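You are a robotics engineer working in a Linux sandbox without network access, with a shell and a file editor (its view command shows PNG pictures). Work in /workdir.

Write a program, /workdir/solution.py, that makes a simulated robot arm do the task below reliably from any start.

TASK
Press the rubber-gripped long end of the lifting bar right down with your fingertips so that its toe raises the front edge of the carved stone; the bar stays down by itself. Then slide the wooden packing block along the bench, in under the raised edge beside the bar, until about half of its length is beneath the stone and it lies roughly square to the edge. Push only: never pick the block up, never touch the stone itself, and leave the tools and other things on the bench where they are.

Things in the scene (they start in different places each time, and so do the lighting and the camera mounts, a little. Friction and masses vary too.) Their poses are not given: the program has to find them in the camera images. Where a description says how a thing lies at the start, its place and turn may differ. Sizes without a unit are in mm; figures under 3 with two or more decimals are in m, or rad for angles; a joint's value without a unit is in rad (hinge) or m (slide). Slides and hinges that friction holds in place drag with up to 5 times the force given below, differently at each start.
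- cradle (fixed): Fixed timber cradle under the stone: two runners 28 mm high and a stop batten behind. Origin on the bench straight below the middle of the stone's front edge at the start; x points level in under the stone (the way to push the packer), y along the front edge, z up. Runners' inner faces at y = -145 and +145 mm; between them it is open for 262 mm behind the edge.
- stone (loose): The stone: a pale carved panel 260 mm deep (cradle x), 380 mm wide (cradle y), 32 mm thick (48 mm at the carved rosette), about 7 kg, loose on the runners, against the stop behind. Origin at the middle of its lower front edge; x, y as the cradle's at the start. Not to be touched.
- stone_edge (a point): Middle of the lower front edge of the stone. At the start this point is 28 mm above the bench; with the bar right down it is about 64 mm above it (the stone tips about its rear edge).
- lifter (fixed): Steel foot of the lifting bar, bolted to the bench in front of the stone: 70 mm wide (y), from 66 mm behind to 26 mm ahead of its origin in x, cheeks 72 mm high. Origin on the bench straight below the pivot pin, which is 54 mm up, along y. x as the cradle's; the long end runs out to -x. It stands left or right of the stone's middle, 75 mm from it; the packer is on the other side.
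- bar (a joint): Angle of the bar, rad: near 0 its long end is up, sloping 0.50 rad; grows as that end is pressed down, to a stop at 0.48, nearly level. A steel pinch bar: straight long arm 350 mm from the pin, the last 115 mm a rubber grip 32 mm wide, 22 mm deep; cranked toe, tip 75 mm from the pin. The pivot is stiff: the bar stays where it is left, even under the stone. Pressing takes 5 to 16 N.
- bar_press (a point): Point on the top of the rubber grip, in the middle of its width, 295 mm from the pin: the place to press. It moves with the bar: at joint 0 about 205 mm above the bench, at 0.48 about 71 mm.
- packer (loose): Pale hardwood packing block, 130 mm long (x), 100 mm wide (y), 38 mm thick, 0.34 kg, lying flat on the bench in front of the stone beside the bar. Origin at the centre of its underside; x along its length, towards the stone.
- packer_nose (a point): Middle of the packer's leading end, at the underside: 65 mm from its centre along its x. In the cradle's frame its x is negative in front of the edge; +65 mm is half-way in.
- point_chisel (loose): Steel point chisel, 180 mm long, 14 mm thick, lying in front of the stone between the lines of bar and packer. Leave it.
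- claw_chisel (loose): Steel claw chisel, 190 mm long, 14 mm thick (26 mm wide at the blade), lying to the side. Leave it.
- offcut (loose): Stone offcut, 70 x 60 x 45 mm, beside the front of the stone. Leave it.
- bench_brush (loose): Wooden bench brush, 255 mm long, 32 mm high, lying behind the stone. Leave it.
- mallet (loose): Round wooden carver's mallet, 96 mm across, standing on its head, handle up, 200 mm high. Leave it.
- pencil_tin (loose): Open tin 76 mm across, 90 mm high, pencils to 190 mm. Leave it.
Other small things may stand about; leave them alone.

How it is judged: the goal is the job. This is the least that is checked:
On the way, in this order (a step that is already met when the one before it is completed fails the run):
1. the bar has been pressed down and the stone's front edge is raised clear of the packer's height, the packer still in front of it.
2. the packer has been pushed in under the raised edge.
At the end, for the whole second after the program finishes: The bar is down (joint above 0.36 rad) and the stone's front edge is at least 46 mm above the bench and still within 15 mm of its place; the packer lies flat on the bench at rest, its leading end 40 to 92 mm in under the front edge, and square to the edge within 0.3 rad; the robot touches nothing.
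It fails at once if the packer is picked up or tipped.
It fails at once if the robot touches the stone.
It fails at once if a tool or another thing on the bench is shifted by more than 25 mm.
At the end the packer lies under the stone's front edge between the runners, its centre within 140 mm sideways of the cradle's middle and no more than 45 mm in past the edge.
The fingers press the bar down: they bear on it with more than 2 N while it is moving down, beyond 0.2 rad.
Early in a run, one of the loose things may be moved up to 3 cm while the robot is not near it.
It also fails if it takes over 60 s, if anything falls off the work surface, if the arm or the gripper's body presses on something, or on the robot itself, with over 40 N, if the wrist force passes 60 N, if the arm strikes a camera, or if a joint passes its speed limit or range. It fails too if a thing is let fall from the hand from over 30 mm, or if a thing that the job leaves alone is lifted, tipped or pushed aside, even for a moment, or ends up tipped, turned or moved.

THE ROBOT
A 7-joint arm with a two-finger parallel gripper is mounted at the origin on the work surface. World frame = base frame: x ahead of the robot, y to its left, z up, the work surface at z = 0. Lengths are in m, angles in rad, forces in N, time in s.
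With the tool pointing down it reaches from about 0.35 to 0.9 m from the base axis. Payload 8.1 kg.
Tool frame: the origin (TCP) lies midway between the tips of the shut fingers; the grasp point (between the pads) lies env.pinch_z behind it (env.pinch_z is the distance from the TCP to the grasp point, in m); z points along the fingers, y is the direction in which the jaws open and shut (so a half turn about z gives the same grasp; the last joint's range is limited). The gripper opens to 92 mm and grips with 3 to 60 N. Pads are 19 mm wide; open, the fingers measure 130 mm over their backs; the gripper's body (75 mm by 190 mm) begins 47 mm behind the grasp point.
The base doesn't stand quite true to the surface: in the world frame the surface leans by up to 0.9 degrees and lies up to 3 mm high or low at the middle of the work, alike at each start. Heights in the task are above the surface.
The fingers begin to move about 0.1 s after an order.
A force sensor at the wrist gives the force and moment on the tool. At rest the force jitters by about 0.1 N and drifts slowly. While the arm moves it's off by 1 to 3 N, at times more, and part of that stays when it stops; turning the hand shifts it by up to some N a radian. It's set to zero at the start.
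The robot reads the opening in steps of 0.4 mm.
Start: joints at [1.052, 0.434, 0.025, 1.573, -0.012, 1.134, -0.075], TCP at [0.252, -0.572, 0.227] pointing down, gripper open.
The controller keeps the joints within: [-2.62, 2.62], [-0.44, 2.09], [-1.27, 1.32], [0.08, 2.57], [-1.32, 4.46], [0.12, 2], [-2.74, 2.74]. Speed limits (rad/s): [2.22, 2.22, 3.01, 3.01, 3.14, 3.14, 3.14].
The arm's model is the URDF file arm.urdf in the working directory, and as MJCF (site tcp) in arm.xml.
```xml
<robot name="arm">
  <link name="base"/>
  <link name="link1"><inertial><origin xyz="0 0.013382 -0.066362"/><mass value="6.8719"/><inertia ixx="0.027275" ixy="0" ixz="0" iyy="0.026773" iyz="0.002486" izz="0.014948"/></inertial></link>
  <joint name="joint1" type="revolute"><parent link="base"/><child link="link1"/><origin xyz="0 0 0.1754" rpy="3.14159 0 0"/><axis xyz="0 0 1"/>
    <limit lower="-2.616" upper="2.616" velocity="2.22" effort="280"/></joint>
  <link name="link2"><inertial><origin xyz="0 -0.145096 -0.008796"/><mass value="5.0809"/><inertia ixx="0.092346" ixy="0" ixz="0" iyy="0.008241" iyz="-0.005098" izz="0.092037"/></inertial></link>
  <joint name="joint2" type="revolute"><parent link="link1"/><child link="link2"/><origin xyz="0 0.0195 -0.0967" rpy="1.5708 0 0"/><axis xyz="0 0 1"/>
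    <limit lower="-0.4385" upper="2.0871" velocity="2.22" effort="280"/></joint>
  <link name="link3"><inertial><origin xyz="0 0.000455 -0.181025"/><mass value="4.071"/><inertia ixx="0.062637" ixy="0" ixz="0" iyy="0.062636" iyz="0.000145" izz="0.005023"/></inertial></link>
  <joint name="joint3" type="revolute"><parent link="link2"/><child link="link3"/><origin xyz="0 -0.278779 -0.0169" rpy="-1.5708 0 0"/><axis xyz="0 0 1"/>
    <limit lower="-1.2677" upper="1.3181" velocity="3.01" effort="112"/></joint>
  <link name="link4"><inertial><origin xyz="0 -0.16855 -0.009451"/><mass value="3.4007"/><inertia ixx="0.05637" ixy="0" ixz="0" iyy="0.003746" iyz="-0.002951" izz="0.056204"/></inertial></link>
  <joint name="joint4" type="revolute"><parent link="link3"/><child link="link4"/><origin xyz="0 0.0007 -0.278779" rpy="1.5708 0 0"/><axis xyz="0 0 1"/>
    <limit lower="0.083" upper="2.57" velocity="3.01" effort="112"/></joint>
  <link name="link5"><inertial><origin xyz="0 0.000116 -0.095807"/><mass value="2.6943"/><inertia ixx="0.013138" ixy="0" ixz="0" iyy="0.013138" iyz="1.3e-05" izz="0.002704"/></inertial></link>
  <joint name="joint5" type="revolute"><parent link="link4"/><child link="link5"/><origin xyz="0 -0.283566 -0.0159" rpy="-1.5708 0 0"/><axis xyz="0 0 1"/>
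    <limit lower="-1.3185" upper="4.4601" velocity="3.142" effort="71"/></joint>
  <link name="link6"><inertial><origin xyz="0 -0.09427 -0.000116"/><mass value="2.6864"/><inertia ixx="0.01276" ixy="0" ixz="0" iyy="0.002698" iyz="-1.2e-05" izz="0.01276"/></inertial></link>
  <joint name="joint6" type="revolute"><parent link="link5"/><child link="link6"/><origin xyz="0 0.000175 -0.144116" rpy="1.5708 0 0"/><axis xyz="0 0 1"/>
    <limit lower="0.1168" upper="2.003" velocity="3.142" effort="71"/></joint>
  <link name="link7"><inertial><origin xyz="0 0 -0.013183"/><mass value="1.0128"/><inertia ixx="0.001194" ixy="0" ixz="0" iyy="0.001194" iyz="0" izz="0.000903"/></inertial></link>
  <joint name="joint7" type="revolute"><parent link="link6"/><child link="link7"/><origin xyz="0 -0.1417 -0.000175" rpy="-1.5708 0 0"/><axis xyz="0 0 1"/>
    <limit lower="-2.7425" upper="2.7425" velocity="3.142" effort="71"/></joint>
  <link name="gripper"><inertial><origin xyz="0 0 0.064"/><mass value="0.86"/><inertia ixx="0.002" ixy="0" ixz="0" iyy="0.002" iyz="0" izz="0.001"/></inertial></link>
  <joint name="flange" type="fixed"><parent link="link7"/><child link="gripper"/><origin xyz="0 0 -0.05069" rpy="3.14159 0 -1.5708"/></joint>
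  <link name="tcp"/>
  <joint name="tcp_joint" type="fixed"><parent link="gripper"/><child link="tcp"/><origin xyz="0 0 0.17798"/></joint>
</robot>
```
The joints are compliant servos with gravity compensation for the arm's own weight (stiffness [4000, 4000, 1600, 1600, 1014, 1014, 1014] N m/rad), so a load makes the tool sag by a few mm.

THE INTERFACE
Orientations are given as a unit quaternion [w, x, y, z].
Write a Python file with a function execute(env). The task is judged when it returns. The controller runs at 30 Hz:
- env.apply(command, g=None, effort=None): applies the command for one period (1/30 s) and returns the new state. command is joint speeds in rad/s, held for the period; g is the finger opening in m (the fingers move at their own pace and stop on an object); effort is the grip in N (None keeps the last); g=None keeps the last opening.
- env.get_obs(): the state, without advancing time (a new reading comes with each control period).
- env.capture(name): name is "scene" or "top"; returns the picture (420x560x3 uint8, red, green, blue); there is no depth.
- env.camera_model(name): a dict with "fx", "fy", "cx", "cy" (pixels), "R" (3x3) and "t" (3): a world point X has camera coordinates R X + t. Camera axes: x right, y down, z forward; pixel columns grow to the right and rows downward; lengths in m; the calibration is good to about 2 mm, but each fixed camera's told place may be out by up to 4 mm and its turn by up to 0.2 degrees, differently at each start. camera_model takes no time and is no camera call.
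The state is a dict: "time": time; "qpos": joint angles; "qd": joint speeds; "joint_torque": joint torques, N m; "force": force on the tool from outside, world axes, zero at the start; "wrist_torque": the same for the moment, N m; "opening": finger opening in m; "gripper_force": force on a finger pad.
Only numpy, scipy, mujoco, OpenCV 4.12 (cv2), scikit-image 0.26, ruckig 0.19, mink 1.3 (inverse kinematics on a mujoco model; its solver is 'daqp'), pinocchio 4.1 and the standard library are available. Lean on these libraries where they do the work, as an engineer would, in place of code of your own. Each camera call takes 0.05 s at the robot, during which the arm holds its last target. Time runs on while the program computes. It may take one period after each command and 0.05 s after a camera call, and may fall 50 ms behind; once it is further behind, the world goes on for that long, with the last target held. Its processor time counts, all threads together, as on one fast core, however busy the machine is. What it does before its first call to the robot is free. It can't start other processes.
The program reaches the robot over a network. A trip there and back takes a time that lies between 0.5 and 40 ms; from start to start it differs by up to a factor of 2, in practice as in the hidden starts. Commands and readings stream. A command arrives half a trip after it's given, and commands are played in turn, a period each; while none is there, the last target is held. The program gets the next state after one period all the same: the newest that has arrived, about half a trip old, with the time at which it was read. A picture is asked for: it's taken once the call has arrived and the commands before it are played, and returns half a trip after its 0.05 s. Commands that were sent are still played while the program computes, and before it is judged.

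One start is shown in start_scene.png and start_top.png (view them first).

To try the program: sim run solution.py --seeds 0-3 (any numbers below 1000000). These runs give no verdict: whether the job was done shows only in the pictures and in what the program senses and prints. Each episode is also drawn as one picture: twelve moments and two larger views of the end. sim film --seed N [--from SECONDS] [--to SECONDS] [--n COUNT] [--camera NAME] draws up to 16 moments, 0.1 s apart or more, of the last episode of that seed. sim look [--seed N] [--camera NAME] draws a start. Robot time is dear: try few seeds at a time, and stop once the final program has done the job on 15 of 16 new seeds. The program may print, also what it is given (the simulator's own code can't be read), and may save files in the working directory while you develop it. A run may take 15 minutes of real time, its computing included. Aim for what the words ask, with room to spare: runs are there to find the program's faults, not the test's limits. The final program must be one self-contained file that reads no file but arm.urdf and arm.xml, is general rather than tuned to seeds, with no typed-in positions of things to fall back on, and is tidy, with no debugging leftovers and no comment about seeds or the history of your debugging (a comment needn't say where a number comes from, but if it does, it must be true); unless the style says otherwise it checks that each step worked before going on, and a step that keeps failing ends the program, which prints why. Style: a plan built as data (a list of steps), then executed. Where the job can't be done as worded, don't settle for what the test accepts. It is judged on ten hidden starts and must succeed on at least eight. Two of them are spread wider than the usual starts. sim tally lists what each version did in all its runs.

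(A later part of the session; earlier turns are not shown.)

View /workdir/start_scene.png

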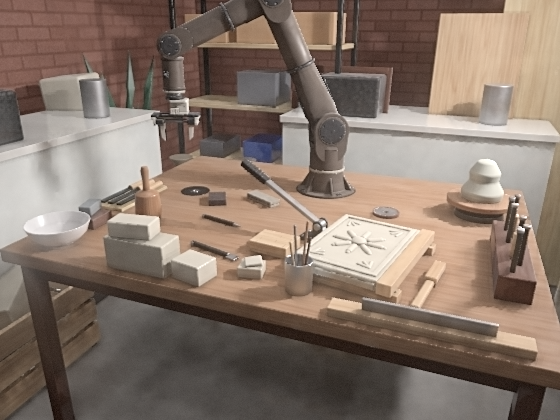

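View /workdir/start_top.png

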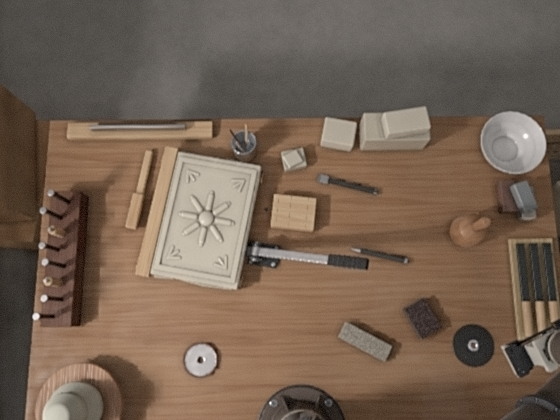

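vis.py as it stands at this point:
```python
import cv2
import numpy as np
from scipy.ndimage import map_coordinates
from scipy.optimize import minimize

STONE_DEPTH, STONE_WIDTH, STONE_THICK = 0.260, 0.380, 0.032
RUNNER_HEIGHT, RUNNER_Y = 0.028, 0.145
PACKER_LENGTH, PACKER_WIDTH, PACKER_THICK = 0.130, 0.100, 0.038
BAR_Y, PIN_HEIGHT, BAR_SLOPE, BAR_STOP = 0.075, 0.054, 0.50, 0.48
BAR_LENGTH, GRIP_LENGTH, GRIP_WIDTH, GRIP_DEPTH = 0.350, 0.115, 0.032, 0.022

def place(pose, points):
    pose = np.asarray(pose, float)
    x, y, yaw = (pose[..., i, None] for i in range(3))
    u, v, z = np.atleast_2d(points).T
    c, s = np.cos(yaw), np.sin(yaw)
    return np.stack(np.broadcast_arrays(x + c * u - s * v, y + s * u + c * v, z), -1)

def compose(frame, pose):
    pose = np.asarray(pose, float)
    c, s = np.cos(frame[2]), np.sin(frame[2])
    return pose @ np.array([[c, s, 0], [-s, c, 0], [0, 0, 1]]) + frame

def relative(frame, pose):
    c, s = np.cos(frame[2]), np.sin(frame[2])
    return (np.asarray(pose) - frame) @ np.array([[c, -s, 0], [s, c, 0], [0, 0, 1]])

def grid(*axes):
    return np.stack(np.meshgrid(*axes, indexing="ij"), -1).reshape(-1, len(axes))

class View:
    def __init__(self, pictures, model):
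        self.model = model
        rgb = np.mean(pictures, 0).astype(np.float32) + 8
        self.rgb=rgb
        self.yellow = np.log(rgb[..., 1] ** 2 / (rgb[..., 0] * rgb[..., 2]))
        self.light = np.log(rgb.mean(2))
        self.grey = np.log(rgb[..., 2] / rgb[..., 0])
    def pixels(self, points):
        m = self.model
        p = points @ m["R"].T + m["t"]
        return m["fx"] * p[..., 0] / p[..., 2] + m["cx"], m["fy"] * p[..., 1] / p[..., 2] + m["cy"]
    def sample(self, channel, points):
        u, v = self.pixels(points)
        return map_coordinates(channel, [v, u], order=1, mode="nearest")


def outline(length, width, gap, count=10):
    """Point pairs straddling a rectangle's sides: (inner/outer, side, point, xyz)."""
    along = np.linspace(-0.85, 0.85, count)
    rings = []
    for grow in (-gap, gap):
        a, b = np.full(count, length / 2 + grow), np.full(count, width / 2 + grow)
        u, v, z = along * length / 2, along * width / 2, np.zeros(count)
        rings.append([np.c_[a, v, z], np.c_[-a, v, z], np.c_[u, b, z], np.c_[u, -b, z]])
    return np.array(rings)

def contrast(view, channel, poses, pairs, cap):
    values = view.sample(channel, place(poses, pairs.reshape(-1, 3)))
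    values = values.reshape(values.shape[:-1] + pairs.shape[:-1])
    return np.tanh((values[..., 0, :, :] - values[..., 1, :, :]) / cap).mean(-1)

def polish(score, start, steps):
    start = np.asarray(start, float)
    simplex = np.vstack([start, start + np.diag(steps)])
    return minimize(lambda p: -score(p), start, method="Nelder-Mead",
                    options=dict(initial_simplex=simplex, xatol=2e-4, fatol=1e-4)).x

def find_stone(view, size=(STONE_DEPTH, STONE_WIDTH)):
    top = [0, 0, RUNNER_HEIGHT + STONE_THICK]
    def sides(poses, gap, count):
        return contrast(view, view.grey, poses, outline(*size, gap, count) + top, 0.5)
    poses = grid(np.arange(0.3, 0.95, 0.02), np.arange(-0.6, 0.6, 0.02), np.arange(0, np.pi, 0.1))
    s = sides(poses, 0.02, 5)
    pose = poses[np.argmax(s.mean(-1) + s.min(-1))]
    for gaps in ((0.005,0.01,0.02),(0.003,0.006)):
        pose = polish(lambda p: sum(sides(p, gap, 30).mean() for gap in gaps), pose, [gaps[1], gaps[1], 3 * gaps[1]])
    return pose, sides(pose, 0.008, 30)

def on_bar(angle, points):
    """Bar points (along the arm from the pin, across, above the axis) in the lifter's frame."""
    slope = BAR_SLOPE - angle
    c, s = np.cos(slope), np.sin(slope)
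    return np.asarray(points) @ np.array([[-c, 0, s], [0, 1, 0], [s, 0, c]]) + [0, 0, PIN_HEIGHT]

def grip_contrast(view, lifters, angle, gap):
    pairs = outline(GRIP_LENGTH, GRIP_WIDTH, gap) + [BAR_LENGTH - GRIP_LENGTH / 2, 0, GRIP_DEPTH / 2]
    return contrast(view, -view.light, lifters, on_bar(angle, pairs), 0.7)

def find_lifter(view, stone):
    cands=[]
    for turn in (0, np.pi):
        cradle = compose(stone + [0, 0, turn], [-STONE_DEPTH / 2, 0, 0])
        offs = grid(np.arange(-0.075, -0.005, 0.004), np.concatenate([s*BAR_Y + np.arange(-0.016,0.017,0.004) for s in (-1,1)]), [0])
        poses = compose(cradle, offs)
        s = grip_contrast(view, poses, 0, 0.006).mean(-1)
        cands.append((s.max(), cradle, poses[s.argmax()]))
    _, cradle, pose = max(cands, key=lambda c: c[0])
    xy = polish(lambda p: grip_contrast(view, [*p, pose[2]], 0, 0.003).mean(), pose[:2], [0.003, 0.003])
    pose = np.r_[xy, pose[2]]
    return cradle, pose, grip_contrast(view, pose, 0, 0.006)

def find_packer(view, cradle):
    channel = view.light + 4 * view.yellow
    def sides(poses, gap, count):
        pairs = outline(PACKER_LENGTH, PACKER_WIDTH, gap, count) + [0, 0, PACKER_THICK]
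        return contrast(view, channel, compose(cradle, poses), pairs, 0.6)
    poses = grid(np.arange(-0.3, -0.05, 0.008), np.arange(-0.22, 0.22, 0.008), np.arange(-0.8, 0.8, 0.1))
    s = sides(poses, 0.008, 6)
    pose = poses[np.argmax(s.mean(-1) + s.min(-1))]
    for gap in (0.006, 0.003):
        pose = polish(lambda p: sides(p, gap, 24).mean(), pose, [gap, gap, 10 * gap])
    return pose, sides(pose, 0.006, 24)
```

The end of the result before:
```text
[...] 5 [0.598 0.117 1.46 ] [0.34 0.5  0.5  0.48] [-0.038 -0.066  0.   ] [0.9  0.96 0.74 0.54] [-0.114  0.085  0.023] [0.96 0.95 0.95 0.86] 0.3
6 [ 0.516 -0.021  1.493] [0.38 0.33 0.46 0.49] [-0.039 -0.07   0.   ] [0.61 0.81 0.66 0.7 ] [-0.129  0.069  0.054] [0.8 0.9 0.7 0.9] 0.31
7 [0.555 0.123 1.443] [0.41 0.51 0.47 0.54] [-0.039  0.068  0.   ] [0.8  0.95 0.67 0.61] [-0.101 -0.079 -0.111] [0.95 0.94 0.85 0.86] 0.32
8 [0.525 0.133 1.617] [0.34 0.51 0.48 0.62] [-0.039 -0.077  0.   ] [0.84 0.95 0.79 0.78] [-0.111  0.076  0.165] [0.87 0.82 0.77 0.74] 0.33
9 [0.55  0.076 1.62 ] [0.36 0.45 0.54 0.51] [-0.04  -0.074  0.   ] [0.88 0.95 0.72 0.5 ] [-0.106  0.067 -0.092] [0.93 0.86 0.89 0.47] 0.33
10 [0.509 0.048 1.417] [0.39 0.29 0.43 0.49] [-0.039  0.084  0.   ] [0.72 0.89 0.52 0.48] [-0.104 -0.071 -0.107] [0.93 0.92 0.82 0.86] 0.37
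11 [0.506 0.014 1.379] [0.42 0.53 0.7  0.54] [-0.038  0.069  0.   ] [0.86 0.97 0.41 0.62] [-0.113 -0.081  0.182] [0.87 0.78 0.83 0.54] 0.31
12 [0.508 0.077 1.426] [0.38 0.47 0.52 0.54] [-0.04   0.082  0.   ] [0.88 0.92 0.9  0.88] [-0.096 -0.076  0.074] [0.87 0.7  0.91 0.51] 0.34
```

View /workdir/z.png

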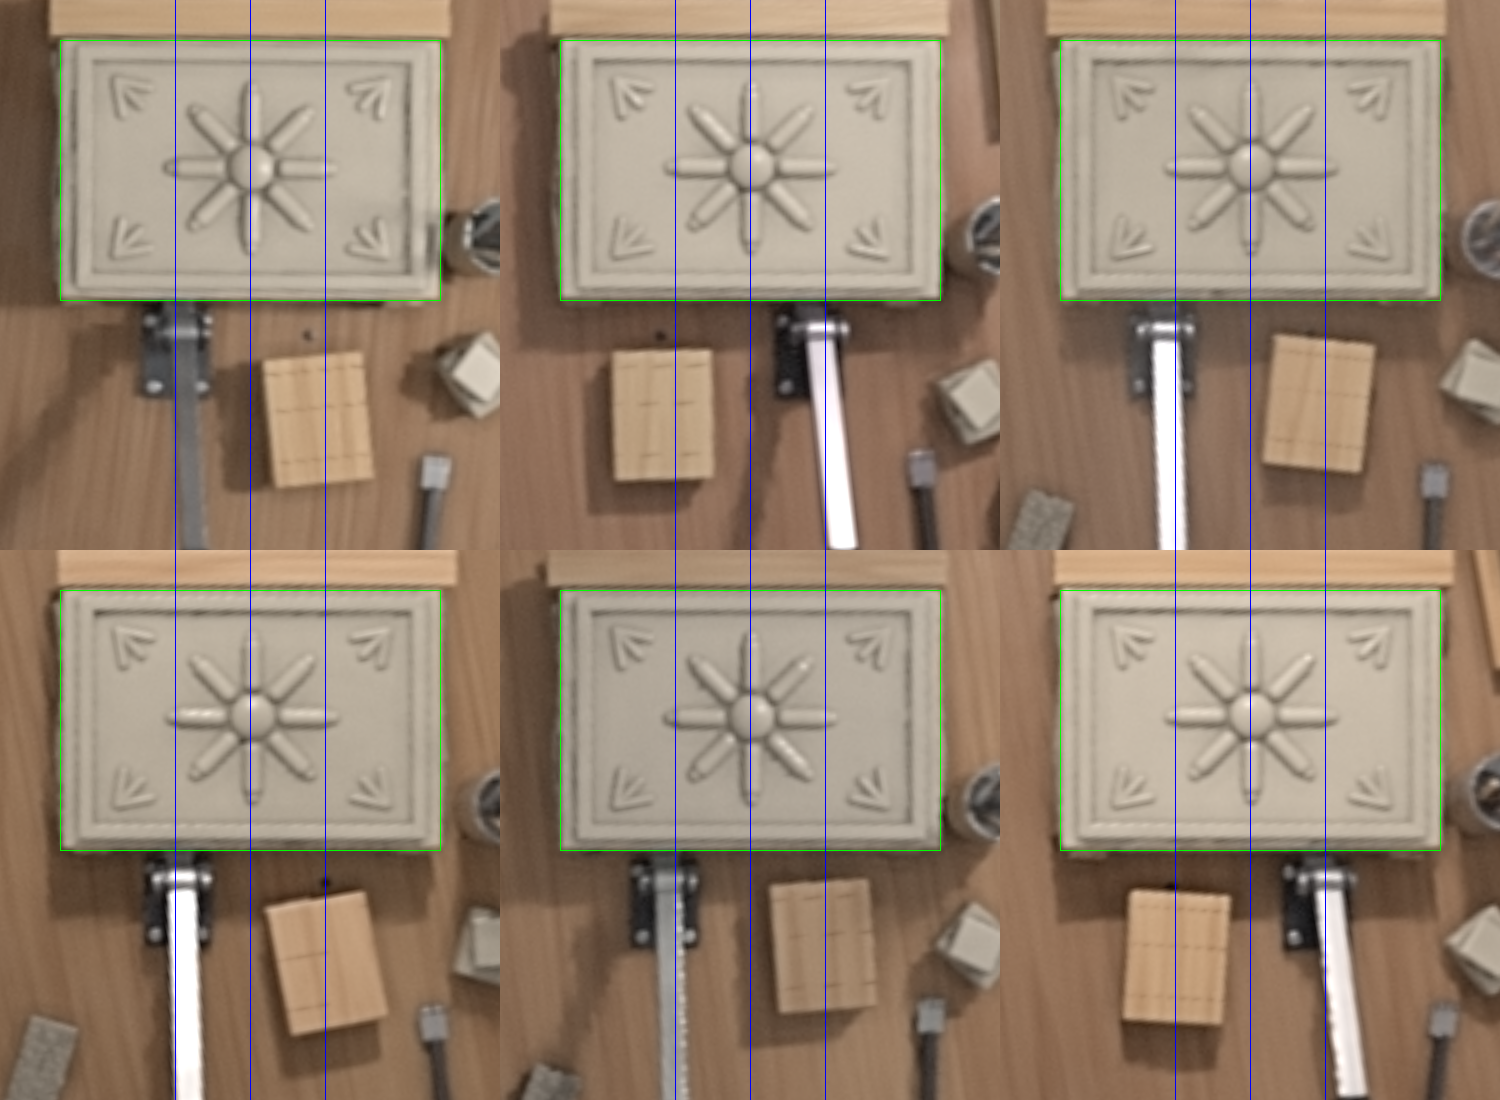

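```bash
cd /workdir; cat > solution.py <<'E'
"""Raise the stone's front edge with the lifting bar, then push the packer in under it.

PLAN lists the steps. Each has a goal, checked in fresh pictures, and a function that
lays out its motion as a list of Moves. Things are found by fitting their known outlines
to the pictures. A pose is (x, y, yaw) on the bench; a hand waypoint is (x, y, z, yaw),
fingers down, with the jaws opening at right angles to yaw.
"""
from dataclasses import dataclass
from typing import Callable, Optional

import mink
import mujoco
import numpy as np
from ruckig import InputParameter, Ruckig, Trajectory
from scipy.ndimage import map_coordinates
from scipy.optimize import minimize

# Sizes of things (m, rad).
STONE_DEPTH, STONE_WIDTH, STONE_THICK = 0.260, 0.380, 0.032
RUNNER_HEIGHT, RUNNER_Y = 0.028, 0.145
PACKER_LENGTH, PACKER_WIDTH, PACKER_THICK = 0.130, 0.100, 0.038
BAR_Y, PIN_HEIGHT, BAR_SLOPE, BAR_STOP = 0.075, 0.054, 0.50, 0.48
BAR_LENGTH, PRESS_RADIUS = 0.350, 0.295
GRIP_LENGTH, GRIP_WIDTH, GRIP_DEPTH = 0.115, 0.032, 0.022
PAD_HALF_WIDTH, FINGER_THICK = 0.0095, 0.012

# Motion (m, rad, s, N).
PERIOD = 1 / 30
TRAVEL_HEIGHT, PUSH_HEIGHT = 0.29, 0.021
TRAVEL_SPEED, LOWER_SPEED, WORK_SPEED, CREEP_SPEED = 0.55, 0.30, 0.05, 0.012
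ACCELERATION, JERK = 1.2, 8.0
TURN_RADIUS = 0.3       # a radian of hand turn counts as this much path
JOINT_SPEED = 1.8
FORCE_LIMIT = 35.0
PUSH_OPENING = 0.060    # two fingertips this far apart hold the packer's heading
STANDOFF = 0.018
LANE_Y = 0.062          # best distance of the packer's centre from the cradle's middle
MAX_CURVATURE, MAX_CRAB = 3.5, 0.12
FRICTION_RADIUS = 0.065
TIME_LIMIT, STEP_TIME = 60.0, 13.0


class Failure(Exception):
    """The job cannot go on; the message says why."""


# ---------------------------------------------------------------- geometry

def place(poses, points):
    """Points (n, 3) of a thing's own frame, for each of its poses (..., 3)."""
    poses = np.asarray(poses, float)
    x, y, yaw = (poses[..., i, None] for i in range(3))
    u, v, z = np.atleast_2d(points).T
    c, s = np.cos(yaw), np.sin(yaw)
    return np.stack(np.broadcast_arrays(x + c * u - s * v, y + s * u + c * v, z), -1)


def compose(frame, poses):
    """Poses given in a frame, as world poses."""
    c, s = np.cos(frame[2]), np.sin(frame[2])
    return np.asarray(poses, float) @ np.array([[c, s, 0], [-s, c, 0], [0, 0, 1]]) + frame


def grid(*axes):
    return np.stack(np.meshgrid(*axes, indexing="ij"), -1).reshape(-1, len(axes))


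def on_bar(angle, points):
    """Bar points (out from the pin, across, above the bar's axis) in the lifter's frame."""
    c, s = np.cos(BAR_SLOPE - angle), np.sin(BAR_SLOPE - angle)
    return np.asarray(points) @ np.array([[-c, 0, s], [0, 1, 0], [s, 0, c]]) + [0, 0, PIN_HEIGHT]


def outline(length, width, gap, count):
    """Point pairs astride a rectangle, indexed [inner/outer, side (+x, -x, +y, -y), point]."""
    along = np.linspace(-0.85, 0.85, count)
    u, v, z = along * length / 2, along * width / 2, np.zeros(count)
    rings = []
    for grow in (-gap, gap):
        a, b = z + length / 2 + grow, z + width / 2 + grow
        rings.append([np.c_[a, v, z], np.c_[-a, v, z], np.c_[u, b, z], np.c_[u, -b, z]])
    return np.array(rings)


# ---------------------------------------------------------------- vision

class View:
    """One camera's picture, as log channels that change little with the lighting."""

    def __init__(self, env, name):
        self.model = env.camera_model(name)
        rgb = np.mean([env.capture(name) for _ in range(2)], 0) + 8
        red, green, blue = np.log(rgb).transpose(2, 0, 1)
        light = np.log(rgb.mean(2))
        self.dark = -light                                      # the rubber grip
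        self.grey = blue - red                                  # stone against wood
        self.pale_wood = light + 4 * (2 * green - red - blue)   # packer against bench

    def sample(self, channel, points):
        m = self.model
        p = points @ m["R"].T + m["t"]
        column = m["fx"] * p[..., 0] / p[..., 2] + m["cx"]
        row = m["fy"] * p[..., 1] / p[..., 2] + m["cy"]
        return map_coordinates(channel, [row, column], order=1, mode="nearest")

    def contrast(self, channel, poses, pairs, scale):
        """Inner minus outer value, squashed to -1..1, indexed [pose, side, point]."""
        values = self.sample(channel, place(poses, pairs.reshape(-1, 3)))
        values = values.reshape(values.shape[:-1] + pairs.shape[:-1])
        return np.tanh((values[..., 0, :, :] - values[..., 1, :, :]) / scale)


def best_pose(poses, contrast):
    """The pose whose outline shows best, counting its weakest side extra."""
    sides = contrast.mean(-1)
    return poses[np.argmax(sides.mean(-1) + sides.min(-1))]


def polish(score, start, steps):
    simplex = np.vstack([start, start + np.diag(steps)])
    return minimize(lambda p: -score(p), start, method="Nelder-Mead",
                    options=dict(initial_simplex=simplex, xatol=2e-4, fatol=1e-4)).x


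def find_stone(top):
    """World pose of the centre of the lying stone, up to a half turn."""
    def edges(poses, gap, count=30):
        pairs = outline(STONE_DEPTH, STONE_WIDTH, gap, count) + [0, 0, RUNNER_HEIGHT + STONE_THICK]
        return top.contrast(top.grey, poses, pairs, 0.5)

    poses = grid(np.arange(0.3, 0.95, 0.02), np.arange(-0.6, 0.6, 0.02), np.arange(0, np.pi, 0.1))
    pose = best_pose(poses, edges(poses, 0.02, 5))
    for gaps in ((0.01, 0.005, 0.02), (0.006, 0.003)):
        pose = polish(lambda p: sum(edges(p, gap).mean() for gap in gaps),
                      pose, gaps[0] * np.array([1, 1, 3]))
    if edges(pose, 0.008).mean(-1).min() < 0.15:
        raise Failure("the stone is not in sight")
    return pose


def grip_edges(top, lifters, angle, gap):
    pairs = outline(GRIP_LENGTH, GRIP_WIDTH, gap, 12) + [BAR_LENGTH - GRIP_LENGTH / 2, 0, GRIP_DEPTH / 2]
    return top.contrast(top.dark, lifters, on_bar(angle, pairs), 0.7)


def find_cradle_and_lifter(top, stone):
    """World poses of both: the stone's front is the side that the raised grip is on."""
    across = BAR_Y + np.arange(-0.036, 0.037, 0.004)
    offsets = grid(np.arange(-0.07, -0.01, 0.004), np.r_[-across, across], [0])
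    found = []
    for turn in (0, np.pi):
        cradle = compose(stone + [0, 0, turn], [-STONE_DEPTH / 2, 0, 0])
        poses = compose(cradle, offsets)
        x, y, yaw = best_pose(poses, grip_edges(top, poses, 0, 0.006))
        x, y = polish(lambda p: grip_edges(top, [*p, yaw], 0, 0.003).mean(), np.r_[x, y], [0.003, 0.003])
        found.append((grip_edges(top, [x, y, yaw], 0, 0.006).mean(), cradle, np.r_[x, y, yaw]))
    score, cradle, lifter = max(found, key=lambda entry: entry[0])
    if score < 0.4:
        raise Failure("the bar's grip is not in sight")
    return cradle, lifter


def find_bar_angle(top, lifter):
    angles = np.arange(-0.04, BAR_STOP + 0.06, 0.01)
    return angles[np.argmax([sum(grip_edges(top, lifter, angle, gap).mean() for gap in (0.003, 0.006))
                             for angle in angles])]


def find_edge_rise(oblique, cradle):
    """Height of the stone's front edge above the runners, from its outline in the oblique view."""
    camera = -oblique.model["R"].T @ oblique.model["t"]
    far_side = 3 if (camera[:2] - cradle[:2]) @ [-np.sin(cradle[2]), np.cos(cradle[2])] > 0 else 2
    pairs = outline(STONE_DEPTH, STONE_WIDTH, 0.012, 30)[:, [1, far_side]] + [-STONE_DEPTH / 2, 0, STONE_THICK]

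    def score(rise):
        s = rise / STONE_DEPTH
        c = np.sqrt(1 - s * s)
        tipped = pairs @ np.array([[c, 0, -s], [0, 1, 0], [s, 0, c]]) + [STONE_DEPTH, 0, RUNNER_HEIGHT]
        return oblique.contrast(oblique.grey, cradle, tipped, 0.5).mean()

    return max(np.arange(-0.02, 0.06, 0.001), key=score)


def find_packer(top, cradle, side):
    """Pose of the packer in the cradle's frame; its nose may be hidden by the stone."""
    def pairs(gap, count):
        return outline(PACKER_LENGTH, PACKER_WIDTH, gap, count) + [0, 0, PACKER_THICK]

    def edges(poses, gap, count=24):
        return top.contrast(top.pale_wood, compose(cradle, poses), pairs(gap, count), 0.6)

    def in_sight(poses, count=24):
        x = place(poses, pairs(0, count)[0].reshape(-1, 3))[..., 0]
        return x.reshape(x.shape[:-1] + (4, count)) < -0.018

    poses = grid(np.arange(-0.26, 0.036, 0.008), side * np.arange(-0.01, 0.18, 0.008), np.arange(-0.7, 0.71, 0.1))
    pose = best_pose(poses, np.where(in_sight(poses, 8), edges(poses, 0.008, 8), 0.4))
    for gaps in ((0.008, 0.004), (0.004, 0.002)):
        seen = in_sight(pose)
        pose = polish(lambda p: sum(edges(p, gap)[seen].mean() for gap in gaps),
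                      pose, gaps[0] * np.array([1, 1, 10]))
    if edges(pose, 0.006)[seen].mean() < 0.35:
        raise Failure("the packer is not in sight")
    return pose


class Scene:
    """What is known about the bench. Pictures are taken with the arm parked out of the way."""

    def __init__(self, env):
        self.env = env
        top = View(env, "top")
        self.cradle, self.lifter = find_cradle_and_lifter(top, find_stone(top))
        left = [-np.sin(self.cradle[2]), np.cos(self.cradle[2])]
        self.side = -np.sign((self.lifter - self.cradle)[:2] @ left)   # sign of the packer's cradle y
        self.rise_bias = 0.0
        self.look()
        self.rise_bias = self.edge_height - RUNNER_HEIGHT
        self.edge_height = RUNNER_HEIGHT

    def look(self):
        self.top, oblique = View(self.env, "top"), View(self.env, "scene")
        self.bar_angle = find_bar_angle(self.top, self.lifter)
        self.edge_height = RUNNER_HEIGHT + find_edge_rise(oblique, self.cradle) - self.rise_bias
        self.packer = find_packer(self.top, self.cradle, self.side)

    @property
    def nose_depth(self):
        return place(self.packer, [PACKER_LENGTH / 2, 0, 0])[0, 0]

    def __str__(self):
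        return (f"bar {self.bar_angle:.2f} rad, edge {1e3 * self.edge_height:.0f} mm high, "
                f"packer's nose {1e3 * self.nose_depth:.0f} mm in, centre {1e3 * self.packer[1]:.0f} mm "
                f"sideways, turned {self.packer[2]:.2f} rad")


# ---------------------------------------------------------------- motion

@dataclass
class Move:
    """Go through waypoints. A force change over `guard` stops the move, and unless the
    move `seeks` that contact, the rest of the attempt is dropped."""
    name: str
    waypoints: list
    speed: float
    opening: Optional[float] = None
    guard: float = 15.0
    seeks: bool = False


class Arm:
    def __init__(self, env):
        self.env = env
        model = mujoco.MjModel.from_xml_path("arm.xml")
        self.state = env.get_obs()
        self.joints = mink.Configuration(model, np.array(self.state["qpos"]))
        self.hand_task = mink.FrameTask("tcp", "site", position_cost=1.0, orientation_cost=0.5)
        self.posture_task = mink.PostureTask(model, cost=[1e-3, 1e-3, 1e-2, 1e-3, 1e-3, 1e-3, 1e-3])
        self.posture_task.set_target_from_configuration(self.joints)
        self.limits = [mink.ConfigurationLimit(model, min_distance_from_limits=0.03),
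                       mink.VelocityLimit(model, {model.joint(i).name: JOINT_SPEED for i in range(model.njnt)})]
        tcp = self.joints.get_transform_frame_to_world("tcp", "site")
        axes = tcp.rotation().as_matrix()
        self.hand = np.r_[tcp.translation(), np.arctan2(axes[1, 0], axes[0, 0])]
        self.parking = np.r_[self.hand[:2], TRAVEL_HEIGHT, self.hand[3]]

    def tick(self, hand, opening=None):
        """Send one period's joint speeds towards a hand waypoint."""
        turn = mink.SO3.from_z_radians(hand[3]) @ mink.SO3.from_x_radians(np.pi)
        self.hand_task.set_target(mink.SE3.from_rotation_and_translation(turn, hand[:3]))
        speeds = mink.solve_ik(self.joints, [self.hand_task, self.posture_task], PERIOD, "daqp",
                               damping=1e-6, limits=self.limits)
        self.joints.integrate_inplace(speeds, PERIOD)
        self.hand = hand
        self.state = self.env.apply(speeds, g=opening)

    def settle(self, ticks):
        for _ in range(ticks):
            self.tick(self.hand)

    def run(self, move):
        """Carry out a move; returns whether it was stopped by force."""
        path = np.vstack([self.hand, move.waypoints])
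        # The hand is the same after a half turn, so take the nearer of the two headings.
        path[:, 3] = np.unwrap(path[:, 3], period=np.pi)
        lengths = np.linalg.norm(np.diff(path, axis=0) * [1, 1, 1, TURN_RADIUS], axis=1)
        marks = np.r_[0, np.cumsum(lengths + 1e-9)]
        request, timing = InputParameter(1), Trajectory(1)
        request.target_position = [marks[-1]]
        request.max_velocity, request.max_acceleration, request.max_jerk = [move.speed], [ACCELERATION], [JERK]
        Ruckig(1).calculate(request, timing)

        start_force = np.array(self.state["force"])
        for t in np.arange(PERIOD, timing.duration + PERIOD, PERIOD):
            mark = timing.at_time(min(t, timing.duration))[0][0]
            self.tick(np.array([np.interp(mark, marks, column) for column in path.T]), move.opening)
            force = self.state["force"]
            if np.linalg.norm(force - start_force) > move.guard:
                return True
            if move.guard < np.inf and np.linalg.norm(force) > FORCE_LIMIT:
                return True
        self.settle(3)
        return False

    def attempt(self, moves):
        """Carry out moves until one is blocked, then withdraw to the parking place."""
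        for move in moves:
            if self.run(move) and not move.seeks:
                print(f"  '{move.name}' was blocked")
                break
        x, y, _, yaw = self.hand
        for move in (Move("lift clear", [[x, y, TRAVEL_HEIGHT, yaw]], LOWER_SPEED, guard=np.inf),
                     Move("park", [self.parking], TRAVEL_SPEED)):
            if self.run(move):
                raise Failure(f"'{move.name}' was blocked")


# ---------------------------------------------------------------- the plan

def waypoint(pose, point):
    """Hand waypoint at a point of the frame with the given world pose."""
    return np.r_[place(pose, point)[0], pose[2]]


def approach(arm, goal, opening, hover):
    """Moves to a place `hover` above the goal, passing over everything on the bench."""
    x, y, z, yaw = goal
    return [Move("rise", [[*arm.hand[:2], TRAVEL_HEIGHT, arm.hand[3]]], LOWER_SPEED),
            Move("travel", [[x, y, TRAVEL_HEIGHT, yaw]], TRAVEL_SPEED, opening),
            Move("lower", [[x, y, z + hover, yaw]], LOWER_SPEED)]


def press_moves(scene, arm):
    """Shut fingertips follow the press point's arc, so that they don't slide on the rubber."""
    def arc(start, end):
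        # The grip slopes, so it is the outer edge of the fingertips that bears on it.
        return [waypoint(scene.lifter, on_bar(angle, [PRESS_RADIUS, 0, GRIP_DEPTH / 2]) + [PAD_HALF_WIDTH, 0, 0])
                for angle in np.linspace(start, end, 25)]

    stroke = arc(0, BAR_STOP - 0.04)
    return approach(arm, stroke[0], 0.0, hover=0.025) + [
        Move("press the bar", stroke, WORK_SPEED, guard=28.0),
        Move("press to the stop", arc(BAR_STOP - 0.04, BAR_STOP + 0.06), CREEP_SPEED, guard=9.0, seeks=True)]


def packer_route(scene):
    """Packer poses up to half-way in: it is turned square and edged towards its lane."""
    step = 0.002
    x, y, yaw = scene.packer
    route = [(x, y, yaw)]
    while x < -step / 2:
        crab = np.clip((scene.side * LANE_Y - y) / 0.05, -MAX_CRAB, MAX_CRAB)
        x, y = x + step, y + step * np.tan(yaw + crab)
        yaw -= np.clip(yaw, -MAX_CURVATURE * step, MAX_CURVATURE * step)
        route.append((x, y, yaw))
    return np.array(route)


def line_up_moves(scene, arm):
    """Shut fingertips nudge the packer's outer side, off centre so as to square it as well."""
    side, (x, y, yaw) = scene.side, scene.packer
    shift = max(side * y - LANE_Y, 0.01)
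    along = np.clip(side * yaw * FRICTION_RADIUS ** 2 / shift, -0.03, 0.03)
    along = min(along, -PACKER_LENGTH / 2 - x)   # keeps the hand's body off the stone
    reach = PACKER_WIDTH / 2 + FINGER_THICK
    start = waypoint(compose(scene.cradle, scene.packer), [along, side * (reach + STANDOFF), PUSH_HEIGHT])
    end = waypoint(compose(scene.cradle, [x, y - side * shift, 0]), [along, side * reach, PUSH_HEIGHT])
    start[3] = end[3]
    return approach(arm, start, 0.0, hover=0.04) + [
        Move("reach down beside the packer", [start], WORK_SPEED, guard=5.0),
        Move("nudge the packer", [end], WORK_SPEED, guard=10.0),
        Move("back off", [end + 0.3 * (start - end)], WORK_SPEED)]


def push_moves(scene, arm):
    """Two spread fingertips steer the packer along its route by its rear face."""
    route = compose(scene.cradle, packer_route(scene))
    behind = -PACKER_LENGTH / 2 - PAD_HALF_WIDTH
    start = waypoint(route[0], [behind - STANDOFF, 0, PUSH_HEIGHT])
    return approach(arm, start, PUSH_OPENING, hover=0.04) + [
        Move("reach down behind the packer", [start], WORK_SPEED, guard=5.0),
        Move("push the packer", [waypoint(pose, [behind, 0, PUSH_HEIGHT]) for pose in route],
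             WORK_SPEED, guard=12.0, seeks=True),
        Move("back off", [waypoint(route[-1], [behind - STANDOFF, 0, PUSH_HEIGHT])], WORK_SPEED)]


def edge_is_raised(scene):
    return scene.bar_angle > 0.38 and scene.edge_height > PACKER_THICK + 0.012


def packer_is_home(scene):
    return (abs(scene.nose_depth - PACKER_LENGTH / 2) < 0.014 and abs(scene.packer[2]) < 0.15
            and abs(scene.packer[1]) < RUNNER_Y - PACKER_WIDTH / 2 + 0.01)


def way_is_clear(scene):
    """Whether the packer is already past the runner's end, or its route passes well inside it."""
    corners = grid([-PACKER_LENGTH / 2, 0, PACKER_LENGTH / 2], [scene.side * PACKER_WIDTH / 2], [0])
    x, y, _ = place(packer_route(scene), corners).reshape(-1, 3).T
    return scene.nose_depth > 0.015 or (scene.side * y[x > -0.01]).max() < RUNNER_Y - 0.012


@dataclass
class Step:
    name: str
    moves: Callable
    done: Callable
    tries: int


PLAN = [
    Step("press the bar down", press_moves, edge_is_raised, tries=2),
    Step("line the packer up with the gap", line_up_moves, way_is_clear, tries=2),
    Step("push the packer half-way in", push_moves, packer_is_home, tries=3),
]


def run_plan(plan, scene, arm):
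    """Work on the first step whose goal doesn't hold, look again, and repeat until all hold."""
    tried = {step.name: 0 for step in plan}
    while step := next((step for step in plan if not step.done(scene)), None):
        if tried[step.name] == step.tries:
            raise Failure(f"could not {step.name} in {step.tries} tries")
        if arm.state["time"] > TIME_LIMIT - STEP_TIME:
            raise Failure(f"no time left to {step.name}")
        tried[step.name] += 1
        arm.attempt(step.moves(scene, arm))
        scene.look()
        print(f"{step.name}: {scene}")


def execute(env):
    try:
        scene = Scene(env)
        print(f"start: {scene}")
        run_plan(PLAN, scene, Arm(env))
        print("done")
    except Failure as reason:
        print(f"stopped: {reason}")
E
cat > rec_tail.py <<'E'

_execute=execute
def execute(env):
    import pickle,os,time
    log=dict(obs=[],pics=[],moves=[])
    class W:
        def __getattr__(s,n): return getattr(env,n)
        def capture(s,n):
            p=env.capture(n); log['pics'].append((n,p,env.camera_model(n))); return p
    ot,orun=Arm.tick,Arm.run
    def tick(s,h,o=None):
        ot(s,h,o); log['obs'].append((dict(s.state),s.hand.copy(),s.joints.q.copy()))
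    def run(s,m):
        i=len(log['obs']); r=orun(s,m); log['moves'].append((m.name,i,len(log['obs']),r)); return r
    Arm.tick,Arm.run=tick,run
    try: _execute(W())
    finally:
        Arm.tick,Arm.run=ot,orun
        os.makedirs('logs',exist_ok=True); pickle.dump(log,open('logs/%d.pkl'%time.time_ns(),'wb'))
E
cat > off.py <<'E'
# kinematic dry run on stored pictures
import pickle,numpy as np,solution as S,time
np.set_printoptions(precision=3,suppress=True,linewidth=200)
class E:
    def __init__(s,d): s.d=d; s.q=d['obs']['qpos'].copy(); s.t=0; s.Q=[]; s.V=[]
    def camera_model(s,n): return s.d[n+'_m']
    def capture(s,n): return s.d[n][np.random.randint(3)]
    def get_obs(s): return dict(time=s.t,qpos=s.q,force=np.zeros(3))
    def apply(s,v,g=None): s.q=s.q+v/30; s.t+=1/30; s.Q.append(s.q); s.V.append(v); return s.get_obs()
for k in range(1,13):
    e=E(pickle.load(open(f'cal/{k}.pkl','rb'))); t=time.time(); sc=S.Scene(e); t=time.time()-t
    print(k,sc,'bias %.3f'%sc.rise_bias,S.way_is_clear(sc),S.packer_route(sc)[-1],round(t,2))
    if k<4:
        a=S.Arm(e); t=time.time()
        for f in (S.press_moves,S.line_up_moves,S.push_moves): a.attempt(f(sc,a)); print(e.t,end=' ')
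        print(a.parking,(time.time()-t)/len(e.Q),np.min(e.Q,0),np.max(e.Q,0),np.abs(e.V).max(0))
E
python3 off.py
```

```text
1 bar 0.00 rad, edge 28 mm high, packer's nose -55 mm in, centre -72 mm sideways, turned 0.10 rad bias -0.007 True [ 0.    -0.063  0.   ] 0.55
12.566666666666633 22.366666666666937 34.6000000000006 [ 0.252 -0.571  0.29   0.416] 0.00012468832306319807 [-0.248  0.187  0.015  1.188 -0.016  0.675 -0.147] [ 1.052  0.786  0.025  1.951 -0.004  1.381  0.33 ] [0.971 0.456 0.008 0.725 0.013 0.683 0.391]
2 bar 0.00 rad, edge 28 mm high, packer's nose -42 mm in, centre 71 mm sideways, turned -0.06 rad bias 0.003 True [-0.001  0.063  0.   ] 0.41
12.499999999999966 21.633333333333567 33.00000000000069 [ 0.252 -0.571  0.29   0.416] 0.0001209897224349205 [-0.237  0.008  0.013  1.41  -0.017  0.449 -0.382] [ 1.052  0.648  0.025  2.252 -0.     1.294  0.077] [1.234 0.546 0.014 0.731 0.031 0.818 0.466]
3 bar 0.01 rad, edge 28 mm high, packer's nose -45 mm in, centre 71 mm sideways, turned -0.20 rad bias -0.001 True [-0.001  0.062  0.   ] 0.4
12.199999999999967 21.033333333333537 32.30000000000073 [ 0.252 -0.571  0.29   0.416] 0.00012142813242625895 [ 0.106  0.     0.014  1.293 -0.016  0.411 -0.077] [1.052 0.702 0.025 2.321 0.    1.338 0.468] [0.963 0.557 0.01  0.67  0.024 0.865 0.591]
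4 bar 0.00 rad, edge 28 mm high, packer's nose -30 mm in, centre -73 mm sideways, turned 0.08 rad bias 0.010 True [-0.001 -0.064  0.   ] 0.41
5 bar 0.00 rad, edge 28 mm high, packer's nose -49 mm in, centre 86 mm sideways, turned 0.02 rad bias 0.001 True [-0.     0.072  0.   ] 0.41
6 bar 0.01 rad, edge 28 mm high, packer's nose -63 mm in, centre 71 mm sideways, turned 0.05 rad bias 0.003 True [-0.     0.063  0.   ] 0.5
7 bar 0.00 rad, edge 28 mm high, packer's nose -37 mm in, centre -79 mm sideways, turned -0.11 rad bias 0.004 True [ 0.001 -0.068  0.   ] 0.4
8 bar 0.00 rad, edge 28 mm high, packer's nose -47 mm in, centre 76 mm sideways, turned 0.16 rad bias -0.004 True [0.001 0.066 0.   ] 0.37
9 bar 0.01 rad, edge 28 mm high, packer's nose -41 mm in, centre 67 mm sideways, turned -0.09 rad bias 0.002 True [-0.     0.062  0.   ] 0.4
10 bar 0.01 rad, edge 28 mm high, packer's nose -39 mm in, centre -71 mm sideways, turned -0.11 rad bias -0.004 True [-0.    -0.064  0.   ] 0.41
11 bar 0.01 rad, edge 28 mm high, packer's nose -50 mm in, centre -80 mm sideways, turned 0.19 rad bias -0.001 True [ 0.    -0.064  0.   ] 0.4
12 bar 0.00 rad, edge 28 mm high, packer's nose -31 mm in, centre -76 mm sideways, turned 0.07 rad bias -0.008 True [ 0.    -0.065  0.   ] 0.39
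```

```bash
cd /workdir; python3 - <<'E'
s=open('solution.py').read()
s=s.replace('''    """Go through waypoints. A force change over `guard` stops the move, and unless the
    move `seeks` that contact, the rest of the attempt is dropped."""''','''    """Go through waypoints, which count from the hand's place if `relative`. A force change
    over `guard` stops the move; unless it is `expected`, the rest of the attempt is dropped."""''')
s=s.replace("    seeks: bool = False\n","    expected: bool = False\n    relative: bool = False\n").replace("move.seeks","move.expected").replace("seeks=True","expected=True")
s=s.replace("path = np.vstack([self.hand, move.waypoints])","path = np.vstack([self.hand, np.array(move.waypoints) + move.relative * self.hand])")
s=s.replace('''[end], WORK_SPEED, guard=10.0),
        Move("back off", [end + 0.3 * (start - end)], WORK_SPEED)]''','''[end], WORK_SPEED, guard=10.0, expected=True),
        back_off(start - end)]''')
s=s.replace('''        Move("back off", [waypoint(route[-1], [behind - STANDOFF, 0, PUSH_HEIGHT])], WORK_SPEED)]''','''        back_off(-np.array([np.cos(scene.cradle[2]), np.sin(scene.cradle[2]), 0, 0]))]''')
s=s.replace('''def press_moves''','''def back_off(direction):
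    """Lets go of the packer before the hand rises, so that the fingers cannot drag it up."""
    return Move("back off", [0.012 * direction / np.linalg.norm(direction)], WORK_SPEED,
                guard=np.inf, relative=True)


def press_moves''')
open('solution.py','w').write(s)
E
cat > plot.py <<'E'
import pickle,sys,glob,numpy as np,mujoco
np.set_printoptions(precision=3,suppress=True,linewidth=200)
m=mujoco.MjModel.from_xml_path('arm.xml');d=mujoco.MjData(m)
def fk(q): d.qpos[:]=q; mujoco.mj_kinematics(m,d); return d.site_xpos[0].copy()
for f in sorted(glob.glob('logs/*.pkl'))[-int(sys.argv[1]):]:
    L=pickle.load(open(f,'rb')); print(f)
    for n,i,j,r in L['moves']:
        o=L['obs'][i:j]; F=np.array([x[0]['force'] for x in o])
        print(f"{n:30s} t={o[-1][0]['time']:.1f} stop={r} maxdF={np.linalg.norm(F-F[0],axis=1).max():.1f} Fend={F[-1].round(1)} hand={o[-1][1]} err={1e3*(fk(o[-1][0]['qpos'])-o[-1][1][:3]).round(4)} open={o[-1][0]['opening']:.4f}")
        if len(sys.argv)>2 and n.startswith(('press','push','nudge')): print('     ',np.linalg.norm(F,axis=1)[::3].round(1))
E
cat solution.py rec_tail.py > dev.py; sim run dev.py --seeds 1-1; python3 plot.py 1 v; ls pics
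```

```text
seed 1: ran (25.93 s, 0.88 s of it while the program computed)
  peaks (forces smoothed over 0.04 s; joint_speed as a share of its limit): {'wrist_N': 21.69, 'joint_speed': 0.44}
  printed:
    start: bar 0.00 rad, edge 28 mm high, packer's nose -55 mm in, centre -72 mm sideways, turned 0.10 rad
    press the bar down: bar 0.54 rad, edge 63 mm high, packer's nose -55 mm in, centre -72 mm sideways, turned 0.09 rad
    push the packer half-way in: bar 0.54 rad, edge 64 mm high, packer's nose 73 mm in, centre -62 mm sideways, turned 0.00 rad
    done
seed 1 drawn, picture: /workdir/pics/film_14_1.png
1 run
logs/1799219476909263373.pkl
rise                           t=1.6 stop=False maxdF=2.1 Fend=[ 0.1  0.5 -0.1] hand=[ 0.252 -0.571  0.29   0.416] err=[ 0.1 -0.1  0.4] open=0.0919
travel                         t=3.5 stop=False maxdF=3.7 Fend=[ 0.7  1.9 -0.1] hand=[ 0.515 -0.124  0.29   1.677] err=[0.1 0.4 0. ] open=0.0004
lower                          t=4.2 stop=False maxdF=1.9 Fend=[ 0.8  1.9 -0.2] hand=[ 0.515 -0.124  0.23   1.677] err=[-0.2  0.  -0.4] open=0.0004
press the bar                  t=7.6 stop=False maxdF=15.6 Fend=[-4.4  2.9  6.5] hand=[ 0.519 -0.164  0.083  1.677] err=[-1.   0.1  0.2] open=0.0004
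      [ 1.9  2.3  1.9  2.3  1.9  2.   2.6  4.   4.7  4.3 13.8 13.8 14.  14.  14.6 14.8 14.9 14.9 15.2 14.8 15.5 15.  14.8 15.2 15.  15.2 15.  15.5 14.6 15.2 14.8 15.4 14.1  8.5]
press to the stop              t=8.7 stop=True maxdF=19.1 Fend=[-9.6  4.3 25.8] hand=[ 0.519 -0.165  0.07   1.677] err=[-1.2  0.1  0.7] open=0.0004
      [ 9.3 14.8 15.3 14.8 14.8 14.7 14.8 14.9 14.8 14.8 14.9]
lift clear                     t=10.0 stop=False maxdF=20.5 Fend=[ 0.3  1.9 -0.2] hand=[ 0.519 -0.165  0.29   1.677] err=[ 0.1 -0.   0.4] open=0.0004
park                           t=11.8 stop=False maxdF=3.8 Fend=[ 0.3  0.3 -0.2] hand=[ 0.252 -0.571  0.29   0.416] err=[-0.4 -0.3 -0.2] open=0.0004
rise                           t=12.3 stop=False maxdF=0.2 Fend=[ 0.1  0.1 -0. ] hand=[ 0.252 -0.571  0.29   0.416] err=[-0.  0. -0.] open=0.0004
travel                         t=14.4 stop=False maxdF=4.0 Fend=[ 0.4  2.1 -0.3] hand=[ 0.657 -0.039  0.29   1.772] err=[ 0.2  0.6 -0.3] open=0.0601
lower                          t=15.7 stop=False maxdF=2.0 Fend=[ 0.4  1.8 -0.1] hand=[ 0.657 -0.039  0.061  1.772] err=[-0.3  0.  -0.7] open=0.0601
reach down behind the packer   t=16.8 stop=False maxdF=1.0 Fend=[0.5 2.1 0.3] hand=[ 0.657 -0.039  0.021  1.772] err=[-0.1  0.  -0.3] open=0.0601
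push the packer                t=20.1 stop=False maxdF=4.6 Fend=[0.3 1.7 0.1] hand=[0.625 0.096 0.021 1.677] err=[0.1 0.4 0. ] open=0.0601
      [2.1 1.5 2.2 2.  1.8 1.4 1.2 1.7 1.5 2.1 1.5 1.8 1.3 1.7 1.7 1.7 1.6 1.4 1.2 1.4 1.5 1.3 1.2 1.4 1.1 1.2 1.4 1.5 1.3 1.  1.6 1.9 2.1]
back off                       t=20.6 stop=False maxdF=1.5 Fend=[0.8 1.8 0. ] hand=[0.626 0.084 0.021 1.677] err=[ 0.2 -0.4  0. ] open=0.0601
lift clear                     t=22.0 stop=False maxdF=2.5 Fend=[ 0.3  1.8 -0.4] hand=[0.626 0.084 0.29  1.677] err=[0.2 0.  0.6] open=0.0601
park                           t=24.2 stop=False maxdF=3.7 Fend=[0.1 0.4 0.2] hand=[ 0.252 -0.571  0.29   0.416] err=[-0.4 -0.3 -0.2] open=0.0601
film_14_1.png
look_1.png
look_10.png
look_11.png
look_12.png
look_13.png
look_14.png
look_15.png
look_16.png
look_17.png
look_18.png
look_19.png
look_2.png
look_20.png
look_21.png
look_22.png
look_23.png
look_24.png
look_25.png
look_26.png
look_27.png
look_28.png
look_29.png
look_3.png
look_30.png
look_31.png
look_32.png
look_33.png
look_34.png
look_35.png
look_36.png
look_37.png
look_38.png
look_39.png
look_4.png
look_40.png
look_41.png
look_42.png
look_43.png
look_44.png
look_45.png
look_46.png
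look_47.png
look_48.png
look_49.png
look_5.png
look_50.png
look_51.png
look_52.png
look_53.png
look_54.png
look_6.png
look_7.png
look_8.png
look_9.png
```

View /workdir/pics/film_14_1.png

```bash
cd /workdir; sim film --seed 1 --from 4 --to 21 --n 12 --camera scene; sim film --seed 1 --from 16 --to 21 --n 4 --camera foo
```

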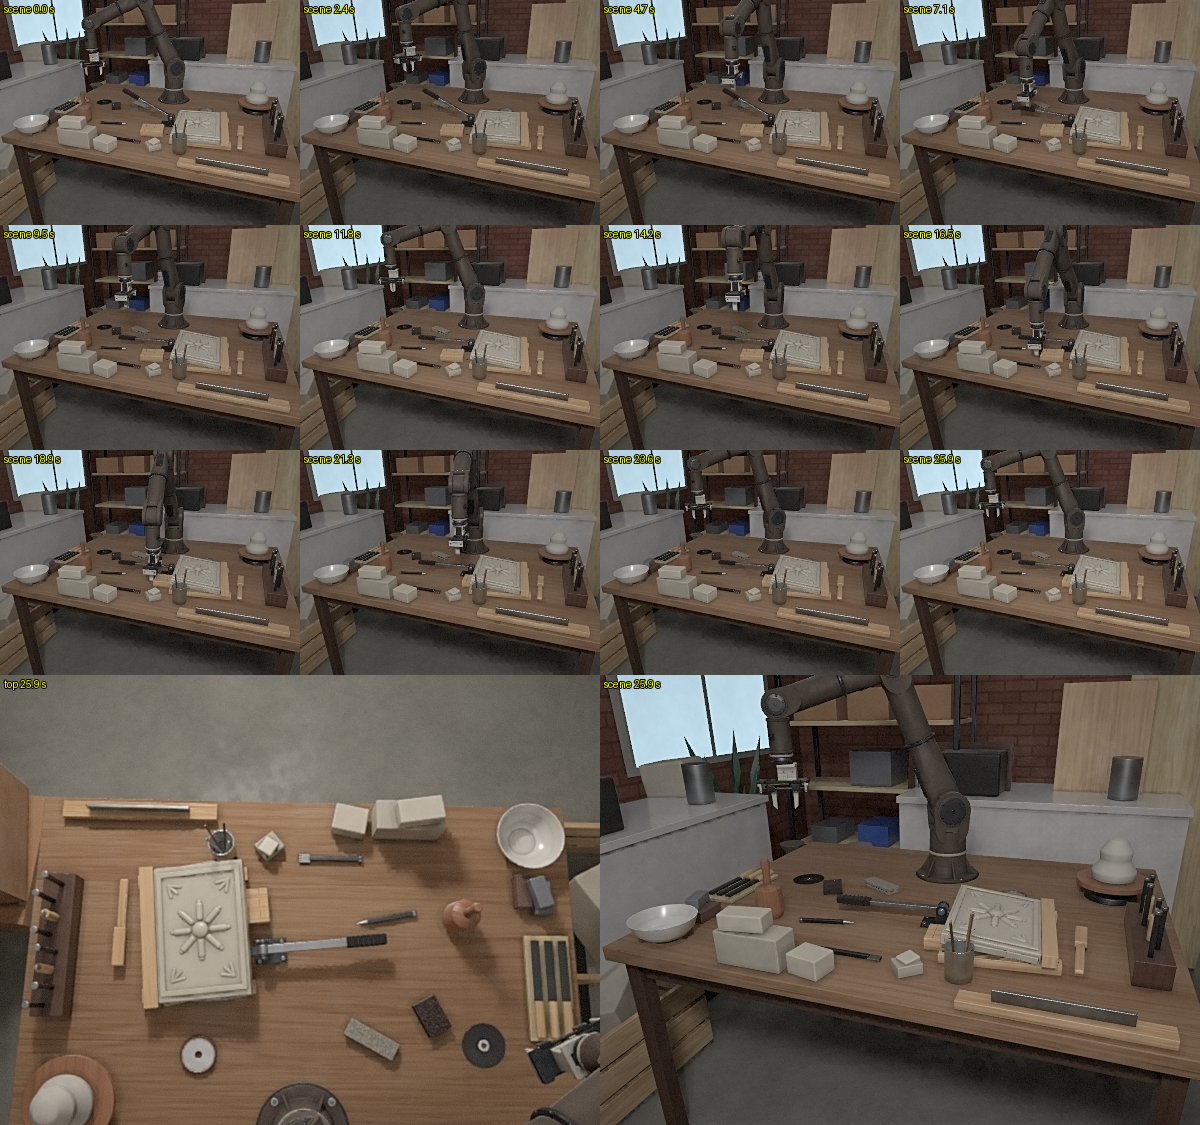

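```text
picture: /workdir/pics/part_0_1.png
refused: cameras: scene, top
```

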